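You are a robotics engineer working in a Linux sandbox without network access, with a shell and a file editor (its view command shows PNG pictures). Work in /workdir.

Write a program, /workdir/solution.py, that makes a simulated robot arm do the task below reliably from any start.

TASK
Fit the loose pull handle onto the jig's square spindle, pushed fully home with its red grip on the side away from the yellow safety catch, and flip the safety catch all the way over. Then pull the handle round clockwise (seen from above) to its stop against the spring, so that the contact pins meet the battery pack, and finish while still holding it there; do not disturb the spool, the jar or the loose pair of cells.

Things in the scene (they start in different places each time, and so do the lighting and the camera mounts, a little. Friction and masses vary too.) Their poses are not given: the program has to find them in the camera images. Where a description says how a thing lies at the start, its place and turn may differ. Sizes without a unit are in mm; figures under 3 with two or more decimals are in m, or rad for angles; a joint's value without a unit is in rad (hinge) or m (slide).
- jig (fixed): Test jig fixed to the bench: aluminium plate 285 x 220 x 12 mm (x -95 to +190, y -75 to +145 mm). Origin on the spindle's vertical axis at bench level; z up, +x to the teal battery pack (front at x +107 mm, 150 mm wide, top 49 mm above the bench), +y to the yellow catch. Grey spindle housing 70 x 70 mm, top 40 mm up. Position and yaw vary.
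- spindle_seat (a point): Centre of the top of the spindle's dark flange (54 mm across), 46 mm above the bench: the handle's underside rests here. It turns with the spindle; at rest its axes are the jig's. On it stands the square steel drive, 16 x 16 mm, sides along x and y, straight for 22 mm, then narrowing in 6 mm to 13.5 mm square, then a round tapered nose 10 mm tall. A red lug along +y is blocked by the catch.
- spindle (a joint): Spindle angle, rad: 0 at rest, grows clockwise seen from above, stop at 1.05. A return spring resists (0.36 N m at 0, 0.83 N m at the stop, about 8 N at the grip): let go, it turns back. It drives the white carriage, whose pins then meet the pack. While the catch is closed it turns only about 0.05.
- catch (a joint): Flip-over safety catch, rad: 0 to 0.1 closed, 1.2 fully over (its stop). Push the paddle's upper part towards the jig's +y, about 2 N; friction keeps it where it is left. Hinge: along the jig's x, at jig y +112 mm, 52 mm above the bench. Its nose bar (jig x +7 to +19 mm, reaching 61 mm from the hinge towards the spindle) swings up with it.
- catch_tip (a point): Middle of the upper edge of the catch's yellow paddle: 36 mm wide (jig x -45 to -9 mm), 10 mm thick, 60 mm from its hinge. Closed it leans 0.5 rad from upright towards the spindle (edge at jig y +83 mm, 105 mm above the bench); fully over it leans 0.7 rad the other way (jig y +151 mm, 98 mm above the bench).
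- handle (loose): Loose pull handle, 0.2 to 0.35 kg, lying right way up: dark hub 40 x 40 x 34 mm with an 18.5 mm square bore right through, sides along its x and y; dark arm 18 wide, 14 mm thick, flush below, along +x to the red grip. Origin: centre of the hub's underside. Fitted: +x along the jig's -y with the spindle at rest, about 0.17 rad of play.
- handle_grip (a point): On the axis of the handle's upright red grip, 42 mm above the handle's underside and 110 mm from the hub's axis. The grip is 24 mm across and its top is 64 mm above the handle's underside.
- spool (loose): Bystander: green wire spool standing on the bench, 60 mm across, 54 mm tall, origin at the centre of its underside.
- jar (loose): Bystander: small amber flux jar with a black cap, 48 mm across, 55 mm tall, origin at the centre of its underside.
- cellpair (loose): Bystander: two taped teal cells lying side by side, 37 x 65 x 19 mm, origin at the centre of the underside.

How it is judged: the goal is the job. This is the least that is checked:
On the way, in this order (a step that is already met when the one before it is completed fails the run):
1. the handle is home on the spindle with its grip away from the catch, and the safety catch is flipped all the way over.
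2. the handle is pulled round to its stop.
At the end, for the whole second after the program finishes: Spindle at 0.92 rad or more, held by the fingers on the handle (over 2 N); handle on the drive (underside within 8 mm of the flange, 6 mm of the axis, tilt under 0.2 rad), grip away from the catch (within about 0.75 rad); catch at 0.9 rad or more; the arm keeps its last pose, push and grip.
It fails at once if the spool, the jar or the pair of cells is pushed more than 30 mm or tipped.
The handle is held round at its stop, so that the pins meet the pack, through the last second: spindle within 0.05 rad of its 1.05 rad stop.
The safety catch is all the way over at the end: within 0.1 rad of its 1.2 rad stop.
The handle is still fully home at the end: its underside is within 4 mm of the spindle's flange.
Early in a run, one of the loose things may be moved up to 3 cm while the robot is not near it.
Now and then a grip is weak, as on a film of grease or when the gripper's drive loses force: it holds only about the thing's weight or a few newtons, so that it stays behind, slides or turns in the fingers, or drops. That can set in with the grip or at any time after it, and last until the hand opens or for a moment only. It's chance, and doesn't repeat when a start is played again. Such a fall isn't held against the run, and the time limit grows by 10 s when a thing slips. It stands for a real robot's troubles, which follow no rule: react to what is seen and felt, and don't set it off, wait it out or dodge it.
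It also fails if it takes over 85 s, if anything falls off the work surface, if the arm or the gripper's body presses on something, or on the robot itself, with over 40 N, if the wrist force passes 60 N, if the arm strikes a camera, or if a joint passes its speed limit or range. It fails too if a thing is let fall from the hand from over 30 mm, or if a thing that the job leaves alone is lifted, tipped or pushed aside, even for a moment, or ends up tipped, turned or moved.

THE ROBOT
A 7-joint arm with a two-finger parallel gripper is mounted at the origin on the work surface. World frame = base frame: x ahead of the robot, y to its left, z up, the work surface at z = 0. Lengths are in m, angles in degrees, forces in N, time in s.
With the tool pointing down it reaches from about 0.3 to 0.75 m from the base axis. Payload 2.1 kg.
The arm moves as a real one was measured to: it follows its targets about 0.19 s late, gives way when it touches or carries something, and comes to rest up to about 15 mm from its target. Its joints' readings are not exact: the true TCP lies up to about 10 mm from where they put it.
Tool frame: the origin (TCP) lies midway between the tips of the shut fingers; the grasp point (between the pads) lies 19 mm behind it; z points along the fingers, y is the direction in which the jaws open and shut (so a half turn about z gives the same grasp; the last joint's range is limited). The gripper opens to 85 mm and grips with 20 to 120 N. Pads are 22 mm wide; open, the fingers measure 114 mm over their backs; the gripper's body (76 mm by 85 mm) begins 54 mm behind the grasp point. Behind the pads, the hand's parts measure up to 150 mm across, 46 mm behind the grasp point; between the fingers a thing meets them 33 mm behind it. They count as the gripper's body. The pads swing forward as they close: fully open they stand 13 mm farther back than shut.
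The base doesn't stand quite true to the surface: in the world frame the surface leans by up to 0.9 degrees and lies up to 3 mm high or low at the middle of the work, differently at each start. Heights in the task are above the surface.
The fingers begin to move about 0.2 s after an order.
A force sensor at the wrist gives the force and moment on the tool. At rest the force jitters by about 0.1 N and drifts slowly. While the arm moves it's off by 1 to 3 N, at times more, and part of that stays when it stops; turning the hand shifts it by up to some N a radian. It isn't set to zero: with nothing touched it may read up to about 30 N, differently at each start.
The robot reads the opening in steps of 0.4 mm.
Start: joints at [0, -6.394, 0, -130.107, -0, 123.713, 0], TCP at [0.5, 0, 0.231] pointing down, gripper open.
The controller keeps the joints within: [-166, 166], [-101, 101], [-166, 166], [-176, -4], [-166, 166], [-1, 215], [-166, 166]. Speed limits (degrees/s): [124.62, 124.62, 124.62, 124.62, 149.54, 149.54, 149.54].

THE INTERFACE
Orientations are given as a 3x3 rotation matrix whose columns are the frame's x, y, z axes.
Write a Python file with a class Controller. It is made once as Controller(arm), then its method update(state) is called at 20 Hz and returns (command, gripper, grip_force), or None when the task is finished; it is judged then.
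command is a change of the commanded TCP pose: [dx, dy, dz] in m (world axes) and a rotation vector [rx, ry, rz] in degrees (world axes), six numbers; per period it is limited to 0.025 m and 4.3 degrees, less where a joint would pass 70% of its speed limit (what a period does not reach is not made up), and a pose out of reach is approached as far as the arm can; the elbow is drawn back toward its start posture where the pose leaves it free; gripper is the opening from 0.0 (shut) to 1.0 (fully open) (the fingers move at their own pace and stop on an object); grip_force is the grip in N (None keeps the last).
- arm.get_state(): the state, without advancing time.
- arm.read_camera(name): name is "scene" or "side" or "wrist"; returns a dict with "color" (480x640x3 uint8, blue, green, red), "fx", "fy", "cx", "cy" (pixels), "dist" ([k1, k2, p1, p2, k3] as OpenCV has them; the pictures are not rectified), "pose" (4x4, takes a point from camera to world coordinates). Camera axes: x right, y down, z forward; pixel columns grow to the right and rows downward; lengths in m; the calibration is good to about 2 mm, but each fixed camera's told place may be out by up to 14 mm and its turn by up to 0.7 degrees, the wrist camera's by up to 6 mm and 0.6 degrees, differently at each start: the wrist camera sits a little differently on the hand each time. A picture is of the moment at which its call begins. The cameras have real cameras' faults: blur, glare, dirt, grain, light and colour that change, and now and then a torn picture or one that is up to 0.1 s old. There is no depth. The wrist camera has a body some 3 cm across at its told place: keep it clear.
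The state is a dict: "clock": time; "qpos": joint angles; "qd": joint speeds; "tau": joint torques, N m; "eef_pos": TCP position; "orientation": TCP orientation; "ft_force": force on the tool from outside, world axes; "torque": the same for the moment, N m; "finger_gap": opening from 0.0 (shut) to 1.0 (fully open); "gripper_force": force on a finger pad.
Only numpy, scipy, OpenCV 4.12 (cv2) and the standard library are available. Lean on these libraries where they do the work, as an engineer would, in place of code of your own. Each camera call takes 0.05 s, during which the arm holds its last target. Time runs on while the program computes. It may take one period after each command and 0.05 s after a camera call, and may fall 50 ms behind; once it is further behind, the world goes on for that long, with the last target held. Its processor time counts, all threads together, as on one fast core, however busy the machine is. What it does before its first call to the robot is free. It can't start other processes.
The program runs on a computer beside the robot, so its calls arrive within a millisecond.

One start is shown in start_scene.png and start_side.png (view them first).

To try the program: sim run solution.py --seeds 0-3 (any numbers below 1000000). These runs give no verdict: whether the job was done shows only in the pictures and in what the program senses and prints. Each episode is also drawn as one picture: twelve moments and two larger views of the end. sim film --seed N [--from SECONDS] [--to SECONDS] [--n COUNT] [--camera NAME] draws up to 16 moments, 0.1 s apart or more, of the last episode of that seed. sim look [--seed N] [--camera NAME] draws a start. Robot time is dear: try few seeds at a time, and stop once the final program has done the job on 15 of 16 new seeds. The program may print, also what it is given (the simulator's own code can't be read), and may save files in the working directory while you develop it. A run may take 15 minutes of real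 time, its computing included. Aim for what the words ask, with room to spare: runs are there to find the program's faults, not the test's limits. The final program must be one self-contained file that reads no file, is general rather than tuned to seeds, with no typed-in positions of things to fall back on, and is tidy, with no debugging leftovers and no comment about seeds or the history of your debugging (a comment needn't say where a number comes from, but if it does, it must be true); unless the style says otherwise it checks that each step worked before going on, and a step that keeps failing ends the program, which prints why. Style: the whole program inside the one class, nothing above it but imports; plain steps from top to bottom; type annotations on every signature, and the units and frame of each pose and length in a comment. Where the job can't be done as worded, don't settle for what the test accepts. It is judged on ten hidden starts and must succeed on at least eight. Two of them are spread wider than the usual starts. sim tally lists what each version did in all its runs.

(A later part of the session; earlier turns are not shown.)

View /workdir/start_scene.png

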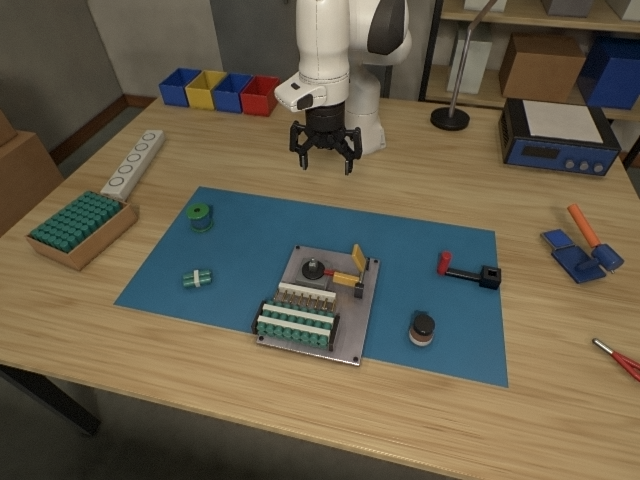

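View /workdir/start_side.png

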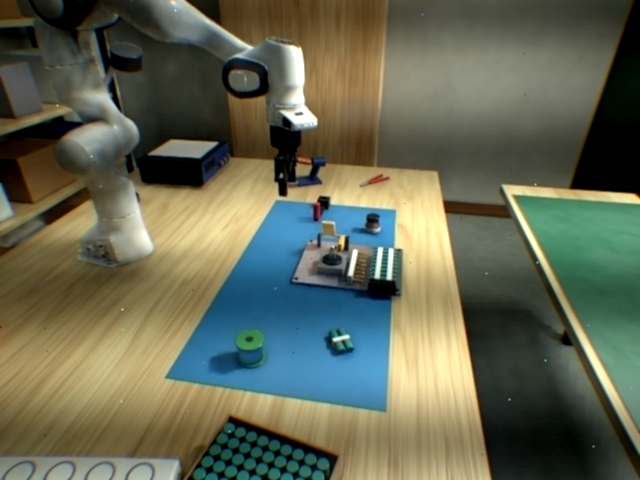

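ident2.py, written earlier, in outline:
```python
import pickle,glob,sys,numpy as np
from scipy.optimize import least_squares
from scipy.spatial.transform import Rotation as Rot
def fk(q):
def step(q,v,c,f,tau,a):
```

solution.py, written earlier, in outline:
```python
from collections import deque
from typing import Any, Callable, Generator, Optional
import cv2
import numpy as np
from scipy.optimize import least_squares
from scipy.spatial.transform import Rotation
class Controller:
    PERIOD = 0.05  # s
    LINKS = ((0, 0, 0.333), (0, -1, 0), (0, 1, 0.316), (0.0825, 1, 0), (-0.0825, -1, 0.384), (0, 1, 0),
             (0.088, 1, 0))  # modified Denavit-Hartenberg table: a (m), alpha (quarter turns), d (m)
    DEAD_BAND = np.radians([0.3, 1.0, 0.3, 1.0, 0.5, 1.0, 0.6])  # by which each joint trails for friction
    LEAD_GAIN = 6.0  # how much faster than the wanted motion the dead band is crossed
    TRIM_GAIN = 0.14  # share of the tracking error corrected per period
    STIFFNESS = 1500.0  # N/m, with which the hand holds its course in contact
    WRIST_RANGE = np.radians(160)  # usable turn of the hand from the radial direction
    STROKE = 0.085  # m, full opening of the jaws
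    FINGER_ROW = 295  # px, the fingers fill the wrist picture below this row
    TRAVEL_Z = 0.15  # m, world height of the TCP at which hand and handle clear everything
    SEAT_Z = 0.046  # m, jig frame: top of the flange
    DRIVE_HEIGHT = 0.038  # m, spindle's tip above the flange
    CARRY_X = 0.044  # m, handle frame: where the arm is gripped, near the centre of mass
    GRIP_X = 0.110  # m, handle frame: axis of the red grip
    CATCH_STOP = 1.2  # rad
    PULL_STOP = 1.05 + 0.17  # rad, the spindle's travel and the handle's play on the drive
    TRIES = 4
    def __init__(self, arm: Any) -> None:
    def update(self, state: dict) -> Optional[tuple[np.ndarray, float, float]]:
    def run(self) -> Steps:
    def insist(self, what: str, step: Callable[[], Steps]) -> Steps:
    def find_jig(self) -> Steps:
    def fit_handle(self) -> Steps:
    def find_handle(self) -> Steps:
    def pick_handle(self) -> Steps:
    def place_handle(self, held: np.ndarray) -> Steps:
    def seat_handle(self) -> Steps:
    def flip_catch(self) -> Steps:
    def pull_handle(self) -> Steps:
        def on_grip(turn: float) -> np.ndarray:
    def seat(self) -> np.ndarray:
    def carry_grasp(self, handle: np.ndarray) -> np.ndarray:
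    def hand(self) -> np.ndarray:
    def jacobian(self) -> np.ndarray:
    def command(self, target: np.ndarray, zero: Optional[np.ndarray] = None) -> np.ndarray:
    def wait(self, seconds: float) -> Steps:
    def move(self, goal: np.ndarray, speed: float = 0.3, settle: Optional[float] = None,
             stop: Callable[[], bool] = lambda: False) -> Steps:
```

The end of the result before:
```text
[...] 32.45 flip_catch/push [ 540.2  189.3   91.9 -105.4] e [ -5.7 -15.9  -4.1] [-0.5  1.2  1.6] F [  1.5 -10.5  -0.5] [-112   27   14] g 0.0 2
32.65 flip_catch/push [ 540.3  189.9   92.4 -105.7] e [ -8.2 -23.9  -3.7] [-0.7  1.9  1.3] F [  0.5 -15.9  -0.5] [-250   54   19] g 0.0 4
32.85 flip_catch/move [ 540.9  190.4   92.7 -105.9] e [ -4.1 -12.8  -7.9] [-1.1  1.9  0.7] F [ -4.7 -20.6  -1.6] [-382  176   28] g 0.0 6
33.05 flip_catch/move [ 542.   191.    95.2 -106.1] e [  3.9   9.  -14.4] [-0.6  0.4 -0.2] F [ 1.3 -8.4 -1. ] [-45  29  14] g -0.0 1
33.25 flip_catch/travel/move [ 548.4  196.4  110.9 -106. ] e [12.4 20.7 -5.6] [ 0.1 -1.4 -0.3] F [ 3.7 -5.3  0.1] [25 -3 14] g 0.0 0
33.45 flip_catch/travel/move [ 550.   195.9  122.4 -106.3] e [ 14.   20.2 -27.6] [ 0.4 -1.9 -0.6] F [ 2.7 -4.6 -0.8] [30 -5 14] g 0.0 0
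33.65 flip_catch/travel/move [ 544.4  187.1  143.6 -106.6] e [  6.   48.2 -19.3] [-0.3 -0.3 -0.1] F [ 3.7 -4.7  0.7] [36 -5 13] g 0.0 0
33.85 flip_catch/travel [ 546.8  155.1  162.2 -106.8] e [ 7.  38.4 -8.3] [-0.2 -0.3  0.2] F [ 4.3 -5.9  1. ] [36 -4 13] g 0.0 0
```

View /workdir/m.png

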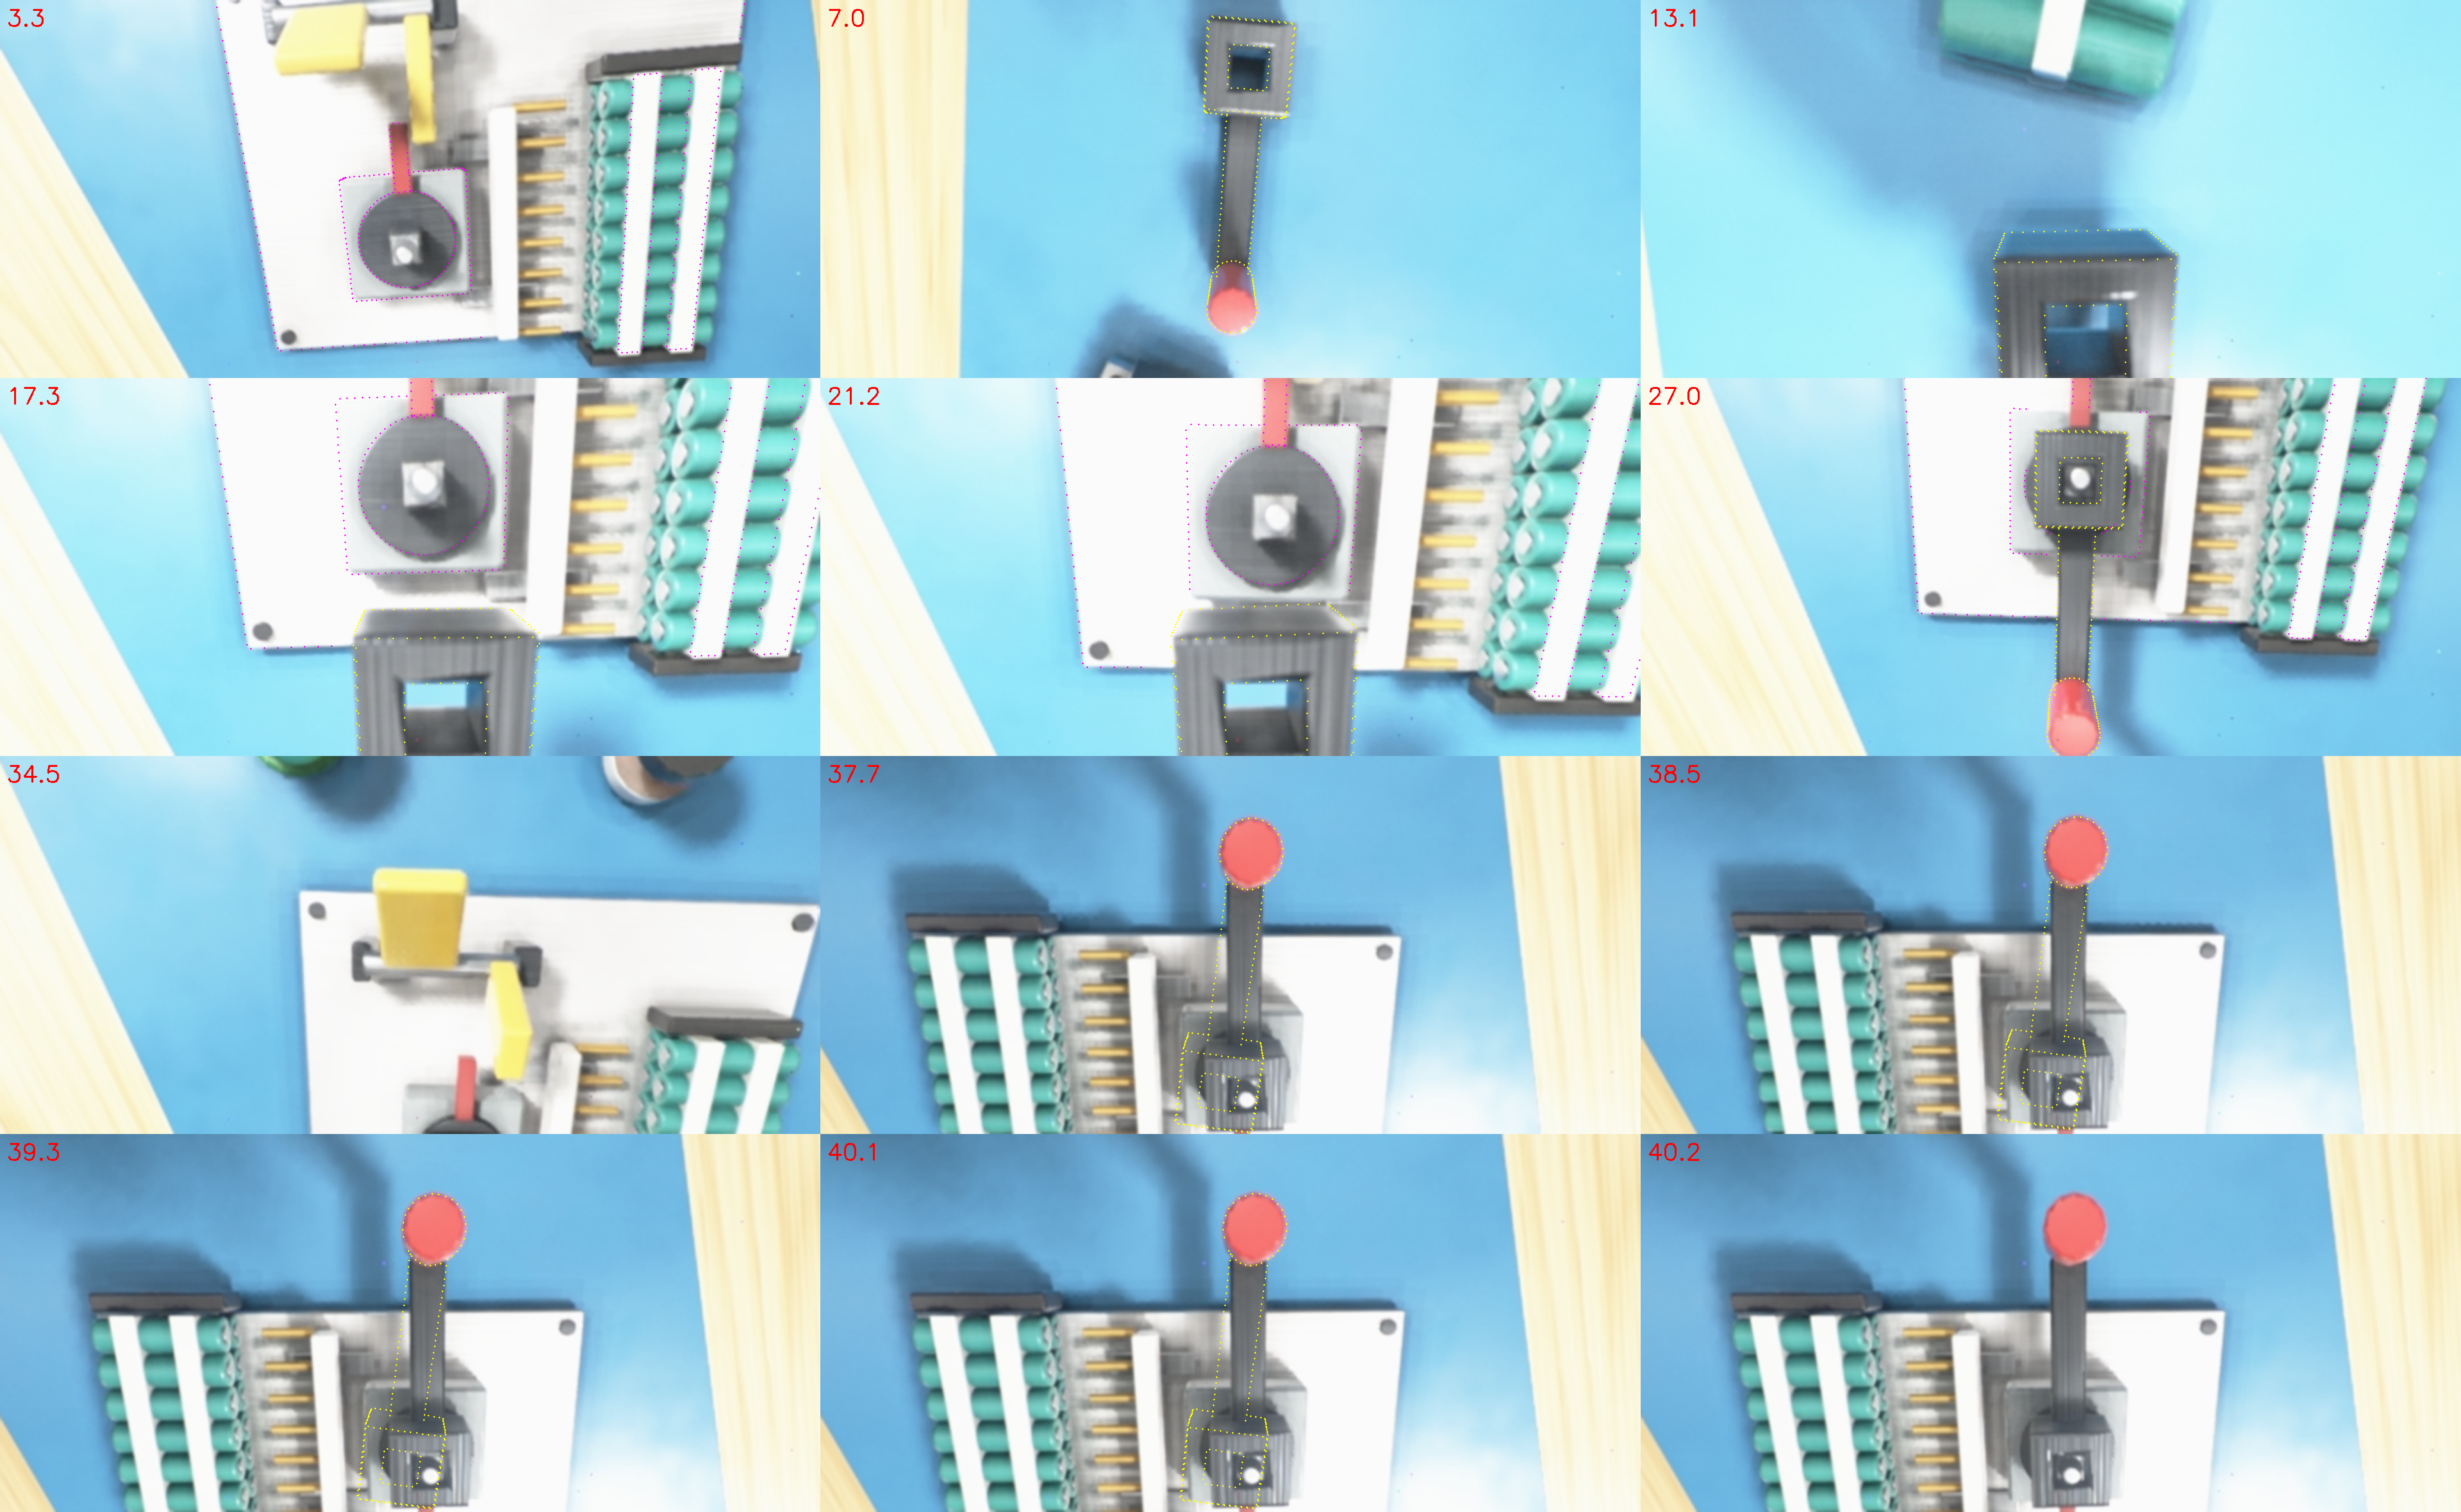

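```bash
cd /workdir; cat > ident3.py <<'E'
import pickle,glob,sys,numpy as np,cv2
from ident2 import fk,Rot
def load(n):
  log,_,_=pickle.load(open(glob.glob('data/run_%s_*'%n)[0],'rb'));log=log[:-1]
  p=np.array([l[0]['eef_pos'] for l in log]);u=np.array([l[2][0] for l in log]);t=np.array([l[0]['clock'] for l in log]);Q=np.array([l[0]['qpos'] for l in log])
  print('max step',np.linalg.norm(u[:,:3],axis=1).max(),np.linalg.norm(u[:,3:],axis=1).max(), abs(u).max(0))
  c=p[0]+np.cumsum(u[:,:3],0);R=[Rot.from_matrix(log[0][0]['orientation'])]
  for l in log: R.append(Rot.from_rotvec(l[2][0][3:],degrees=True)*R[-1])
  R=R[1:];QC=[]
  for i in range(len(p)):
    k=min(i+4,len(p)-1);st=log[k][0];T,Z,O=fk(np.radians(st['qpos']));J=np.vstack([np.cross(Z,p[k]-O).T,Z.T])
    QC.append(Q[k]+np.degrees(np.linalg.pinv(J)@np.r_[c[i]-p[k],(R[i]*Rot.from_matrix(st['orientation']).inv()).as_rotvec()]))
  return t,Q,np.array(QC),np.array([l[0]['tau'] for l in log])
def plot(t,ys,a,b,H=260,W=1900):
  im=np.full((H,W,3),255,np.uint8);m=(t>a)&(t<b);lo=min(y[m].min() for y in ys);hi=max(y[m].max() for y in ys)
  for g in np.arange(np.ceil(lo),hi): v=int(H-(g-lo)/(hi-lo)*H);cv2.line(im,(0,v),(W,v),(215,215,215))
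  for g in np.arange(np.ceil(a),b): v=int((g-a)/(b-a)*W);cv2.line(im,(v,0),(v,H),(215,215,215))
  for y,c in zip(ys,[(255,0,0),(0,0,255),(0,150,0)]): cv2.polylines(im,[np.c_[(t[m]-a)/(b-a)*W,H-(y[m]-lo)/(hi-lo)*H].astype(np.int32)],False,c,2)
  im[-1]=0;return im
if __name__=='__main__':
  cols=[]
  for n,a,b in((1,8.5,15.5),(2,8.2,13.3),(2,27.9,31)):
    t,Q,QC,tau=load(n);cols.append(np.vstack([plot(t,[Q[:,j],QC[:,j]],a,b,220,700) for j in range(7)]))
  cv2.imwrite('m.png',np.hstack(cols))
E
python3 ident3.py; python3 ident2.py 2
```

View /workdir/m.png

```text
max step 0.018015876503838964 4.0279504495180865 [0.01 0.02 0.02 0.16 0.41 4.03]
max step 0.02033781516392355 4.14886127424912 [0.01 0.02 0.02 0.7  1.64 4.15]
max step 0.02033781516392355 4.14886127424912 [0.01 0.02 0.02 0.7  1.64 4.15]
[1000.     0.     0.     0.    -0.  1000.    -0.    -0.    -0.     0.  1000.   280.4]
[1000.    -0.     0.     0.     0.  1000.     0.     0.    -0.    -0.  1000.   280.4]
[1000.    -0.    -0.    -0.     0.  1000.     0.     0.     0.    -0.  1000.   280.4]
1 [0.28 0.11 0.07 0.08 0.1 ] 0.2587106477408205
2 [1.42 0.1  0.01 0.63 0.18] 0.42350887427549416
3 [ 0.05  0.14  0.08 -0.1   0.09] 0.2489032958040604
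4 [ 1.06  0.2   0.01 -0.09  0.14] 0.3301752892350992
5 [1.03 0.22 0.06 0.12 0.01] 0.10059944272571407
6 [0.89 0.17 0.1  0.06 0.06] 0.39863729861416186
7 [ 1.05  0.19  0.06 -0.12  0.05] 0.2712300562897759
```

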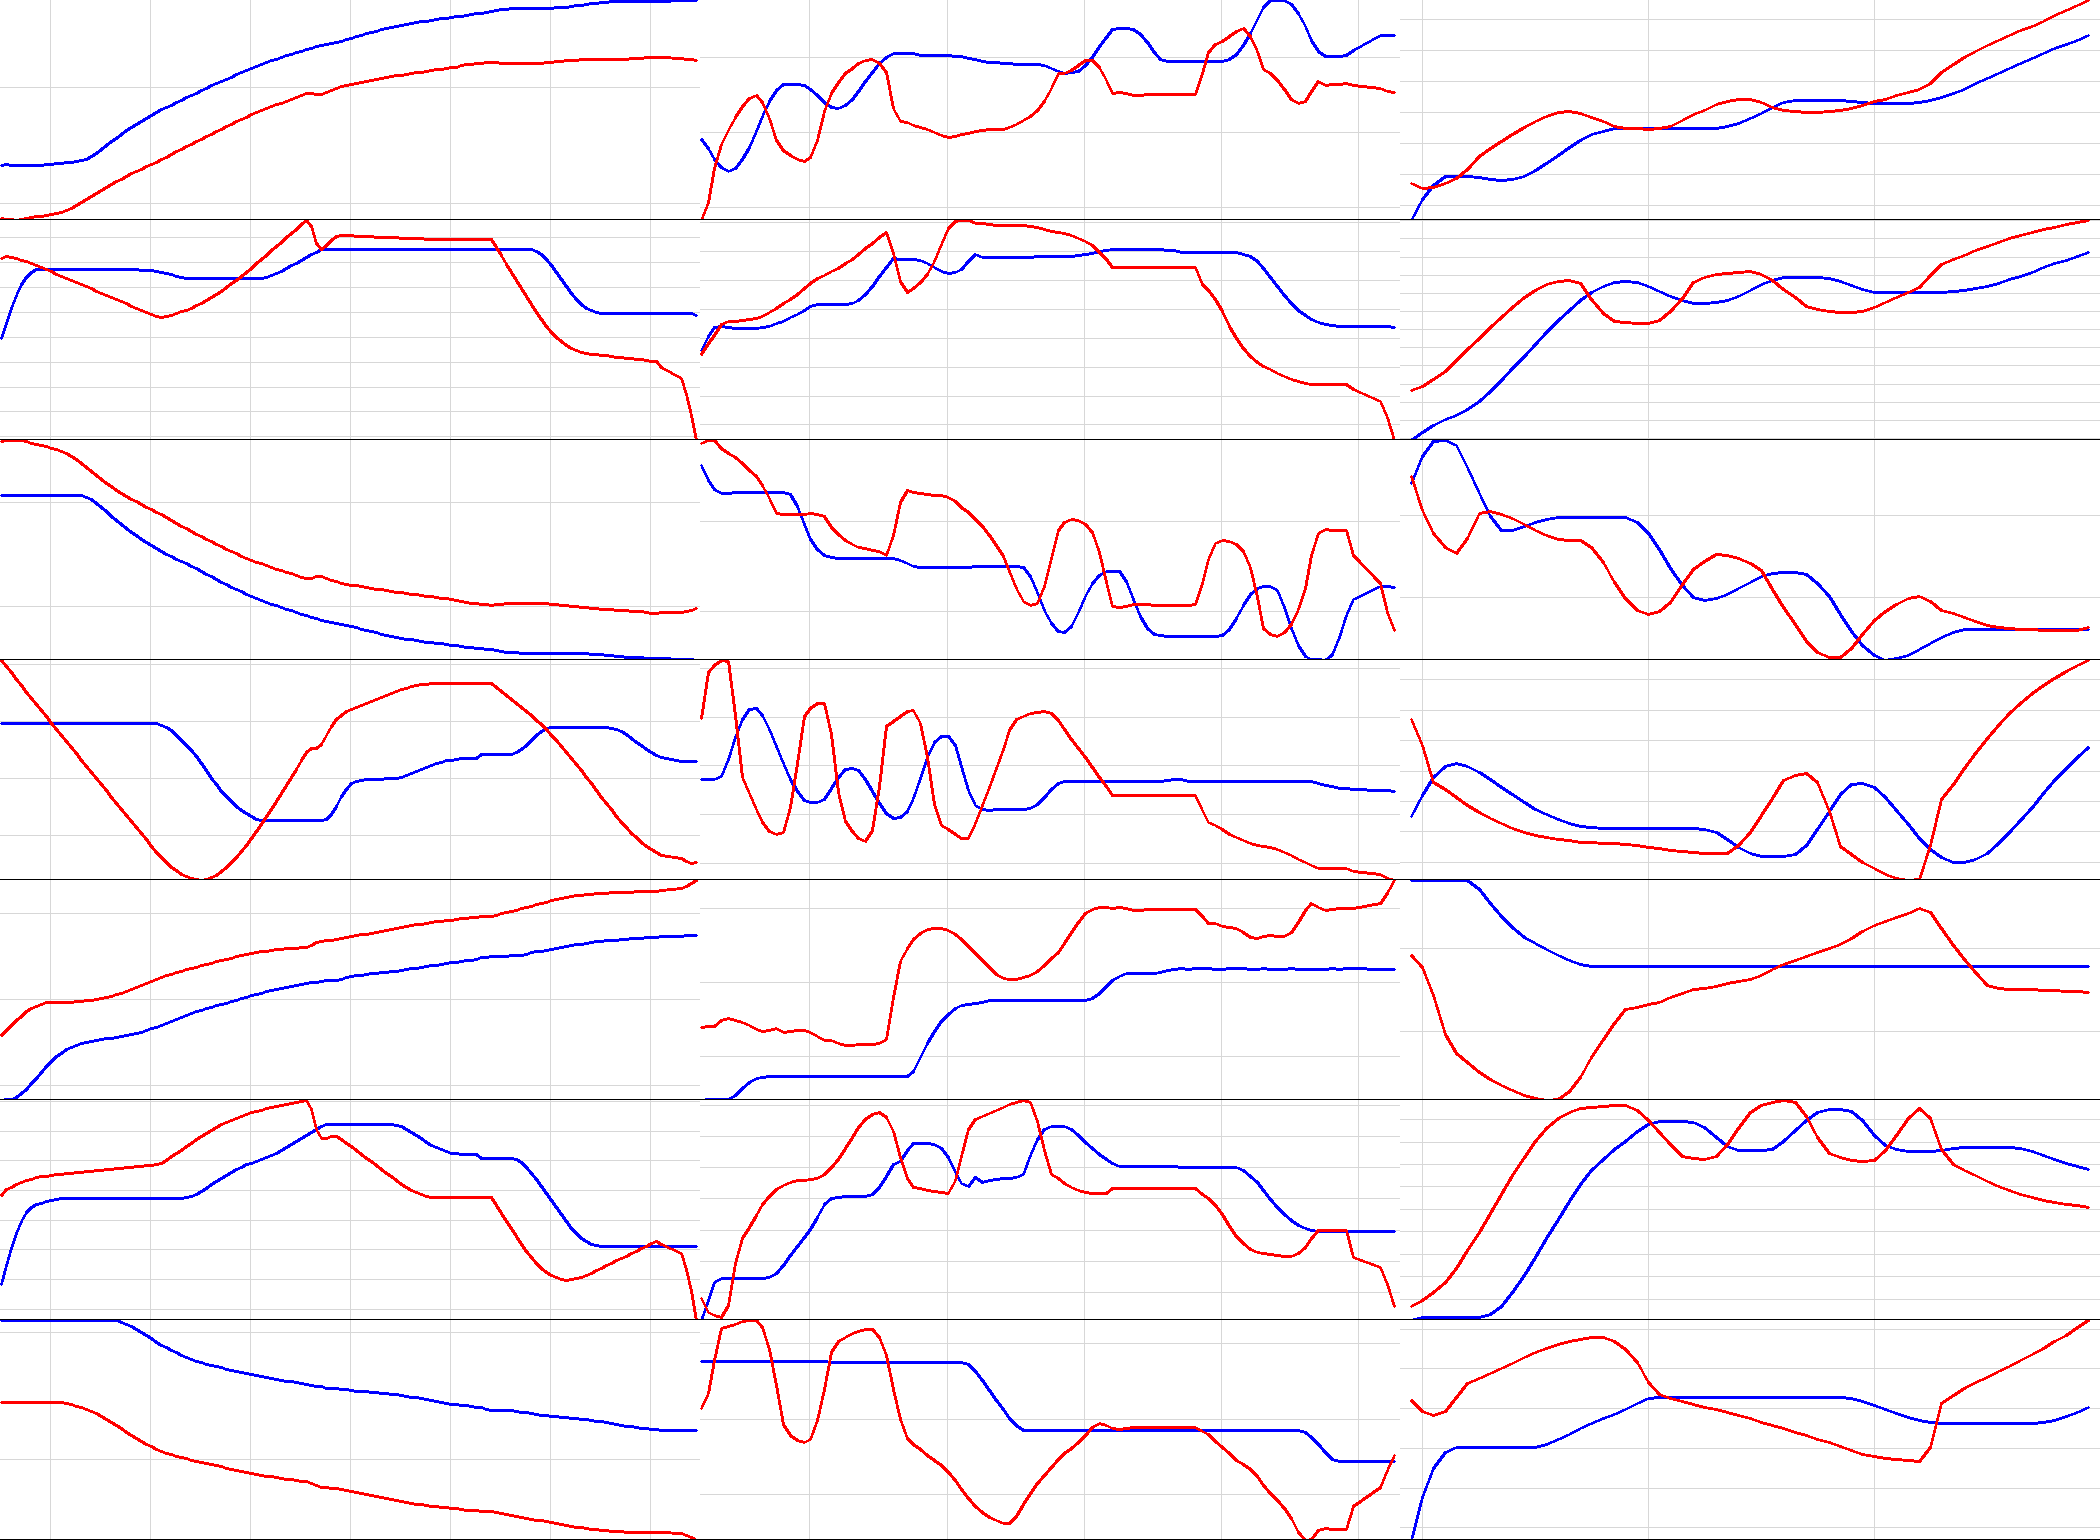

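```bash
cd /workdir; cat > ident4.py <<'E'
from ident3 import *
from scipy.optimize import least_squares
np.set_printoptions(precision=2,suppress=True,linewidth=170)
D=[]
for n,a,b in((1,1.5,23),(2,1.5,19)):
    t,Q,QC,tau=load(n);tt=np.arange(a,b,.05);idx=np.maximum(np.searchsorted(t,tt+.03)-1,0)
    Qa=np.radians([np.interp(tt,t,Q[:,j]) for j in range(7)]).T;QC=np.radians(QC[idx]);V=np.gradient(Qa,.05,axis=0);A=np.gradient(V,.05,axis=0)
    Js=[]
    for q in Qa: T,Z,O=fk(q);Js.append(np.vstack([np.cross(Z,T[:3,3]+T[:3,2]*.107-O).T,Z.T]))
    D.append((tt,Qa,QC,V,A,np.array(Js)))
for d in(0,1,2,3):
  for j in(0,1,2,3,5):
    X=[];y=[]
    for tt,Qa,QC,V,A,J in D:
        E=np.roll(QC,d,0)-Qa;m=(abs(V[:,j])>np.radians(.7))&(abs(V).max(1)<.4);m[:4]=0
        f=lambda s,E:np.einsum('nk,nkj,nj->n',J[:,s,j],J[:,s],E)
        X.append(np.c_[np.sign(V[:,j]),np.ones(len(tt)),V[:,j],A[:,j],-f(slice(0,3),E),-f(slice(3,6),E),f(slice(0,3),V)][m]);y.append(E[m,j])
    X=np.vstack(X);y=np.concatenate(y);c=np.linalg.lstsq(X,y,rcond=None)[0];c0=np.linalg.lstsq(X[:,:4],y,rcond=None)[0]
    print(d,j+1,np.degrees(c[:2]),c[2:],'rms %.2f'%np.degrees(np.std(X@c-y)),'decoupled %.2f'%np.degrees(np.std(X[:,:4]@c0-y)),np.degrees(c0[:2]),c0[2:],len(y))
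E
python3 ident4.py
```

```text
max step 0.018015876503838964 4.0279504495180865 [0.01 0.02 0.02 0.16 0.41 4.03]
max step 0.02033781516392355 4.14886127424912 [0.01 0.02 0.02 0.7  1.64 4.15]
0 1 [ 0.2  -0.19] [ 0.11  0.01 -1.12  0.05 -0.14] rms 0.28 decoupled 0.38 [ 0.12 -0.17] [0.11 0.02] 116
0 2 [ 0.98 -0.27] [ 0.33  0.02 -1.68  0.02 -0.66] rms 0.59 decoupled 0.89 [ 1.16 -0.49] [0.24 0.03] 228
0 3 [-0.08  0.29] [ 0.14  0.01 -1.13 -0.11 -0.15] rms 0.28 decoupled 0.34 [-0.1   0.23] [0.2  0.02] 136
0 4 [1.24 0.07] [ 0.22  0.04  0.2   0.01 -0.55] rms 0.77 decoupled 1.06 [0.8  0.23] [0.25 0.03] 181
0 6 [0.56 0.1 ] [ 0.1   0.01 12.71 -0.68  0.41] rms 0.30 decoupled 0.65 [ 1.15 -0.14] [0.17 0.03] 255
1 1 [ 0.19 -0.19] [ 0.09  0.01 -1.07  0.04 -0.13] rms 0.27 decoupled 0.32 [ 0.13 -0.18] [0.11 0.02] 116
1 2 [ 0.91 -0.24] [ 0.31  0.01 -1.69 -0.05 -0.66] rms 0.45 decoupled 0.69 [ 1.06 -0.5 ] [0.21 0.03] 228
1 3 [-0.13  0.27] [ 0.12  0.01 -0.75 -0.1  -0.01] rms 0.23 decoupled 0.27 [-0.07  0.22] [0.17 0.02] 136
1 4 [1.21 0.11] [ 0.22  0.03  0.4   0.02 -0.38] rms 0.61 decoupled 0.84 [0.85 0.21] [0.24 0.02] 181
1 6 [0.58 0.08] [ 0.1   0.01 12.02 -0.61  0.51] rms 0.24 decoupled 0.51 [ 1.09 -0.15] [0.16 0.02] 255
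2 1 [ 0.18 -0.19] [ 0.07  0.   -1.13  0.03 -0.11] rms 0.26 decoupled 0.30 [ 0.15 -0.19] [0.1  0.01] 116
2 2 [ 0.81 -0.17] [ 0.3   0.01 -1.92 -0.13 -0.68] rms 0.34 decoupled 0.54 [ 0.97 -0.51] [0.18 0.02] 228
2 3 [-0.14  0.26] [ 0.08  0.01 -0.33 -0.1   0.13] rms 0.20 decoupled 0.25 [-0.05  0.21] [0.14 0.01] 136
2 4 [1.29 0.16] [ 0.19  0.02  1.03 -0.   -0.22] rms 0.44 decoupled 0.66 [0.93 0.2 ] [0.21 0.01] 181
2 6 [0.54 0.06] [ 0.09  0.   12.1  -0.62  0.49] rms 0.21 decoupled 0.44 [ 1.05 -0.16] [0.13 0.01] 255
3 1 [ 0.16 -0.19] [ 0.03 -0.   -1.41  0.03 -0.1 ] rms 0.26 decoupled 0.29 [ 0.17 -0.19] [0.06 0.01] 116
3 2 [ 0.73 -0.11] [ 0.27  0.01 -2.09 -0.2  -0.64] rms 0.30 decoupled 0.47 [ 0.89 -0.51] [0.15 0.01] 228
3 3 [-0.14  0.25] [ 0.03  0.01 -0.4  -0.13  0.16] rms 0.19 decoupled 0.26 [-0.03  0.2 ] [0.1  0.01] 136
3 4 [1.31 0.22] [ 0.16  0.01  1.39  0.   -0.17] rms 0.37 decoupled 0.60 [0.96 0.19] [0.17 0.01] 181
3 6 [0.45 0.01] [ 0.06  0.   12.26 -0.72  0.2 ] rms 0.20 decoupled 0.42 [ 1.05 -0.16] [0.09 0.01] 255
```

```bash
cd /workdir; cat > ident5.py <<'E'
import os;os.environ['OPENBLAS_NUM_THREADS']='1'
from ident3 import *
from scipy.optimize import least_squares
from multiprocessing import Pool
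np.set_printoptions(precision=2,suppress=True,linewidth=170)
Kq=np.array([40,30,50,25,35,25,10.]);Dq=np.array([4,6,5,5,3,2,1.])
def mats(q,x):
    T,Z,O=fk(q);J=np.vstack([np.cross(Z,T[:3,3]+T[:3,2]*x[19]-O).T,Z.T]);M=np.eye(7)*.1
    for k,P,m in((3,O[3],5),(5,O[5],4),(7,T[:3,3],3)):
        Jp=np.cross(Z,P-O).T;Jp[:,k:]=0;M+=m*Jp.T@Jp
    return J.T@np.diag([x[14]*400]*3+[x[15]*15]*3)@J+np.diag(Kq),x[16]*(J.T@np.diag([37]*3+[2]*3)@J)+x[20]*np.diag(Dq),M*x[17]
def adv(q,v,c,x,m,n=4):
    K,D,M=m;h=.05/n
    for _ in range(n):
        A=M/h+D+K*h;b=M@v/h+K@(c-q)+x[7:14];w=np.maximum(abs(v),.005)
        for i in range(4): v=np.linalg.solve(A+np.diag(x[:7]/w),b);w=np.maximum(abs(v),2e-4)
        q=q+v*h
    return q,v
if __name__=='__main__':
    L=[]
    for n,a,b in((1,6,22),(2,6,19),(2,25.6,30.5)):
        t,Q,QC,tau=load(n);tt=np.arange(a,b,.05);idx=np.maximum(np.searchsorted(t,tt+.03)-1,0)
        L.append((tt,np.radians([np.interp(tt,t,Q[:,j]) for j in range(7)]).T,np.radians(QC[idx])))
    def sim(x,l):
        tt,Qa,QC=l;C=np.array([np.interp(tt-x[18],tt,QC[:,j]) for j in range(7)]).T;q=Qa[0];v=(Qa[1]-Qa[0])/.05;o=[]
        for k in range(len(tt)):
            if k%5==0: m=mats(Qa[k],x)
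            o.append(q);q,v=adv(q,v,C[k],x,m,2)
        return np.array(o)
    def res(x): return np.concatenate([np.degrees(sim(x,l)-l[1]).ravel() for l in L])
    x=np.r_[.5,1.5,.4,1.2,.5,.5,.25,np.zeros(7),1,1,1,1,.06,.107,1]
    with Pool(4) as P:
        def jac(x):
            r=P.map(res,[x]+[x+.01*e for e in np.eye(len(x))]);return (np.array(r[1:])-r[0]).T/.01
        r=least_squares(res,x,jac,loss='soft_l1',f_scale=.2,max_nfev=20,bounds=(np.r_[np.zeros(7),-np.ones(7)*3,np.zeros(7)],9))
    print(r.x,r.fun.reshape(-1,7).std(0));np.save('armfit.npy',r.x)
E
time python3 ident5.py
```

```text
max step 0.018015876503838964 4.0279504495180865 [0.01 0.02 0.02 0.16 0.41 4.03]
max step 0.02033781516392355 4.14886127424912 [0.01 0.02 0.02 0.7  1.64 4.15]
max step 0.02033781516392355 4.14886127424912 [0.01 0.02 0.02 0.7  1.64 4.15]
[ 0.44  1.19  0.    0.7   0.83  0.56  0.3   0.07  1.01 -0.25 -0.58  0.22 -0.13 -0.05  0.55  0.44  0.54  0.61  0.09  0.16  1.11] [0.36 0.36 0.34 0.22 0.23 0.21 0.32]

real	0m39.339s
user	1m51.694s
sys	0m0.642s
```

```bash
cd /workdir; cat > tune3.py <<'E'
from ident5 import *
from solution import Controller
X=np.load('armfit.npy')
class Sim:
    def __init__(s,rng):
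        s.q=np.radians([0,-6.394,0,-130.107,0,123.713,0.]);s.c=s.q.copy();s.v=np.zeros(7);s.h=[s.c.copy()]*4
        s.x=X.copy();s.x[2]=.4;s.x[:7]*=rng.uniform(.8,1.3,7);s.x[7:14]*=rng.uniform(-1,1);s.x[14:16]*=rng.uniform(.8,1.8)
    def T(s,q):
        T,Z,O=fk(q);T=T@Controller.pose(z=.2804);return T,np.vstack([np.cross(Z,T[:3,3]-O).T,Z.T])
    def get_state(s):
        T,_=s.T(s.q);return dict(qpos=np.degrees(s.q),eef_pos=T[:3,3],orientation=T[:3,:3],ft_force=np.zeros(3))
    def go(s,u):
        s.c=s.c+np.linalg.pinv(s.T(s.c)[1])@np.r_[u[:3],np.radians(u[3:])];s.h.append(s.c.copy())
        s.q,s.v=adv(s.q,s.v,.8*s.h[-3]+.2*s.h[-2],s.x,mats(s.q,s.x),2)
class C2(Controller):
    prev=np.zeros(6)
    def command(s,target,zero=None):
        e=np.mean([s.difference(p,s.hand()) for p in list(s.targets)[:-2]],0)
        if zero is not None:
            if s.mode>=1: e[3:]=0
            if s.mode==2:
                J=s.jacobian()[:,[0,1,2,5]];e=J@np.linalg.pinv(J[:3])@e[:3]
        st=s.difference(target,s.targets[-1])+s.g*e+s.kp*(e-s.prev);s.prev=e;s.targets.append(target.copy());return np.r_[st[:3],np.degrees(st[3:])]
def trial(a):
    seed,mode,g,kp=a
    rng=np.random.default_rng(seed);A=Sim(rng);C=(C2 if mode>=0 else Controller)(A);C.g=g;C.kp=kp;C.mode=mode;C.forces.append(np.zeros(3))
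    H=C.pose(rng.uniform(.42,.62),rng.uniform(-.15,.15),.046,-1.57+rng.uniform(-.5,.5));E=[]
    def run(gen,rec=False):
        for u in gen:
            A.go(u);C.state=A.get_state()
            if rec: E.append(C.difference(C.hand(),H))
    run(C.travel(H@C.pose(.045,0,.08)));mv=np.linalg.norm(A.T(A.q)[1][:3]@A.v)*1000
    run(C.move(H@C.pose(z=.07),speed=.09));run(C.push(np.array([0,0,-1.]),.07,10,.03),True);E=np.array(E)
    m=(E[:,2]<.04)&(E[:,2]>.022);return np.hypot(E[m,0],E[m,1]).max()*1000,mv,np.degrees(abs(E[m,3:]).max())
with Pool(4) as P:
  for a in[(-1,0,0),(0,.06,0),(0,.12,0),(1,.12,0),(2,.12,0),(0,.12,.5),(1,.12,.5),(2,.12,.5),(1,.2,.5),(1,.2,.8),(0,.2,.8),(2,.2,.8),(1,.12,1),(1,.25,1.1)]:
    r=np.array(P.map(trial,[(i,*a) for i in range(24)]));print(a,r.mean(0),r.max(0))
E
python3 tune3.py
```

```text
(-1, 0, 0) [ 6.19 11.27  1.31] [ 9.19 26.34  2.02]
(0, 0.06, 0) [2.34 5.57 0.33] [ 4.43 16.38  0.68]
(0, 0.12, 0) [3.08 5.11 0.25] [ 6.04 15.5   0.5 ]
(1, 0.12, 0) [2.57 5.11 0.36] [ 4.47 15.5   0.86]
(2, 0.12, 0) [1.39 5.11 0.56] [ 2.99 15.5   1.36]
(0, 0.12, 0.5) [1.95 5.08 0.21] [ 3.28 13.39  0.53]
(1, 0.12, 0.5) [1.79 5.08 0.36] [ 3.38 13.39  0.77]
(2, 0.12, 0.5) [0.96 5.08 0.53] [ 2.38 13.39  1.23]
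(1, 0.2, 0.5) [1.49 6.02 0.4 ] [ 3.16 14.95  1.07]
(1, 0.2, 0.8) [1.05 6.43 0.39] [ 2.75 17.93  1.03]
(0, 0.2, 0.8) [1.04 6.43 0.2 ] [ 3.09 17.93  0.46]
(2, 0.2, 0.8) [0.64 6.43 0.75] [ 1.25 17.93  1.33]
(1, 0.12, 1) [1.25 4.96 0.37] [ 2.88 16.96  0.7 ]
(1, 0.25, 1.1) [ 1.1  13.65  0.54] [ 3.47 34.7   1.15]
```

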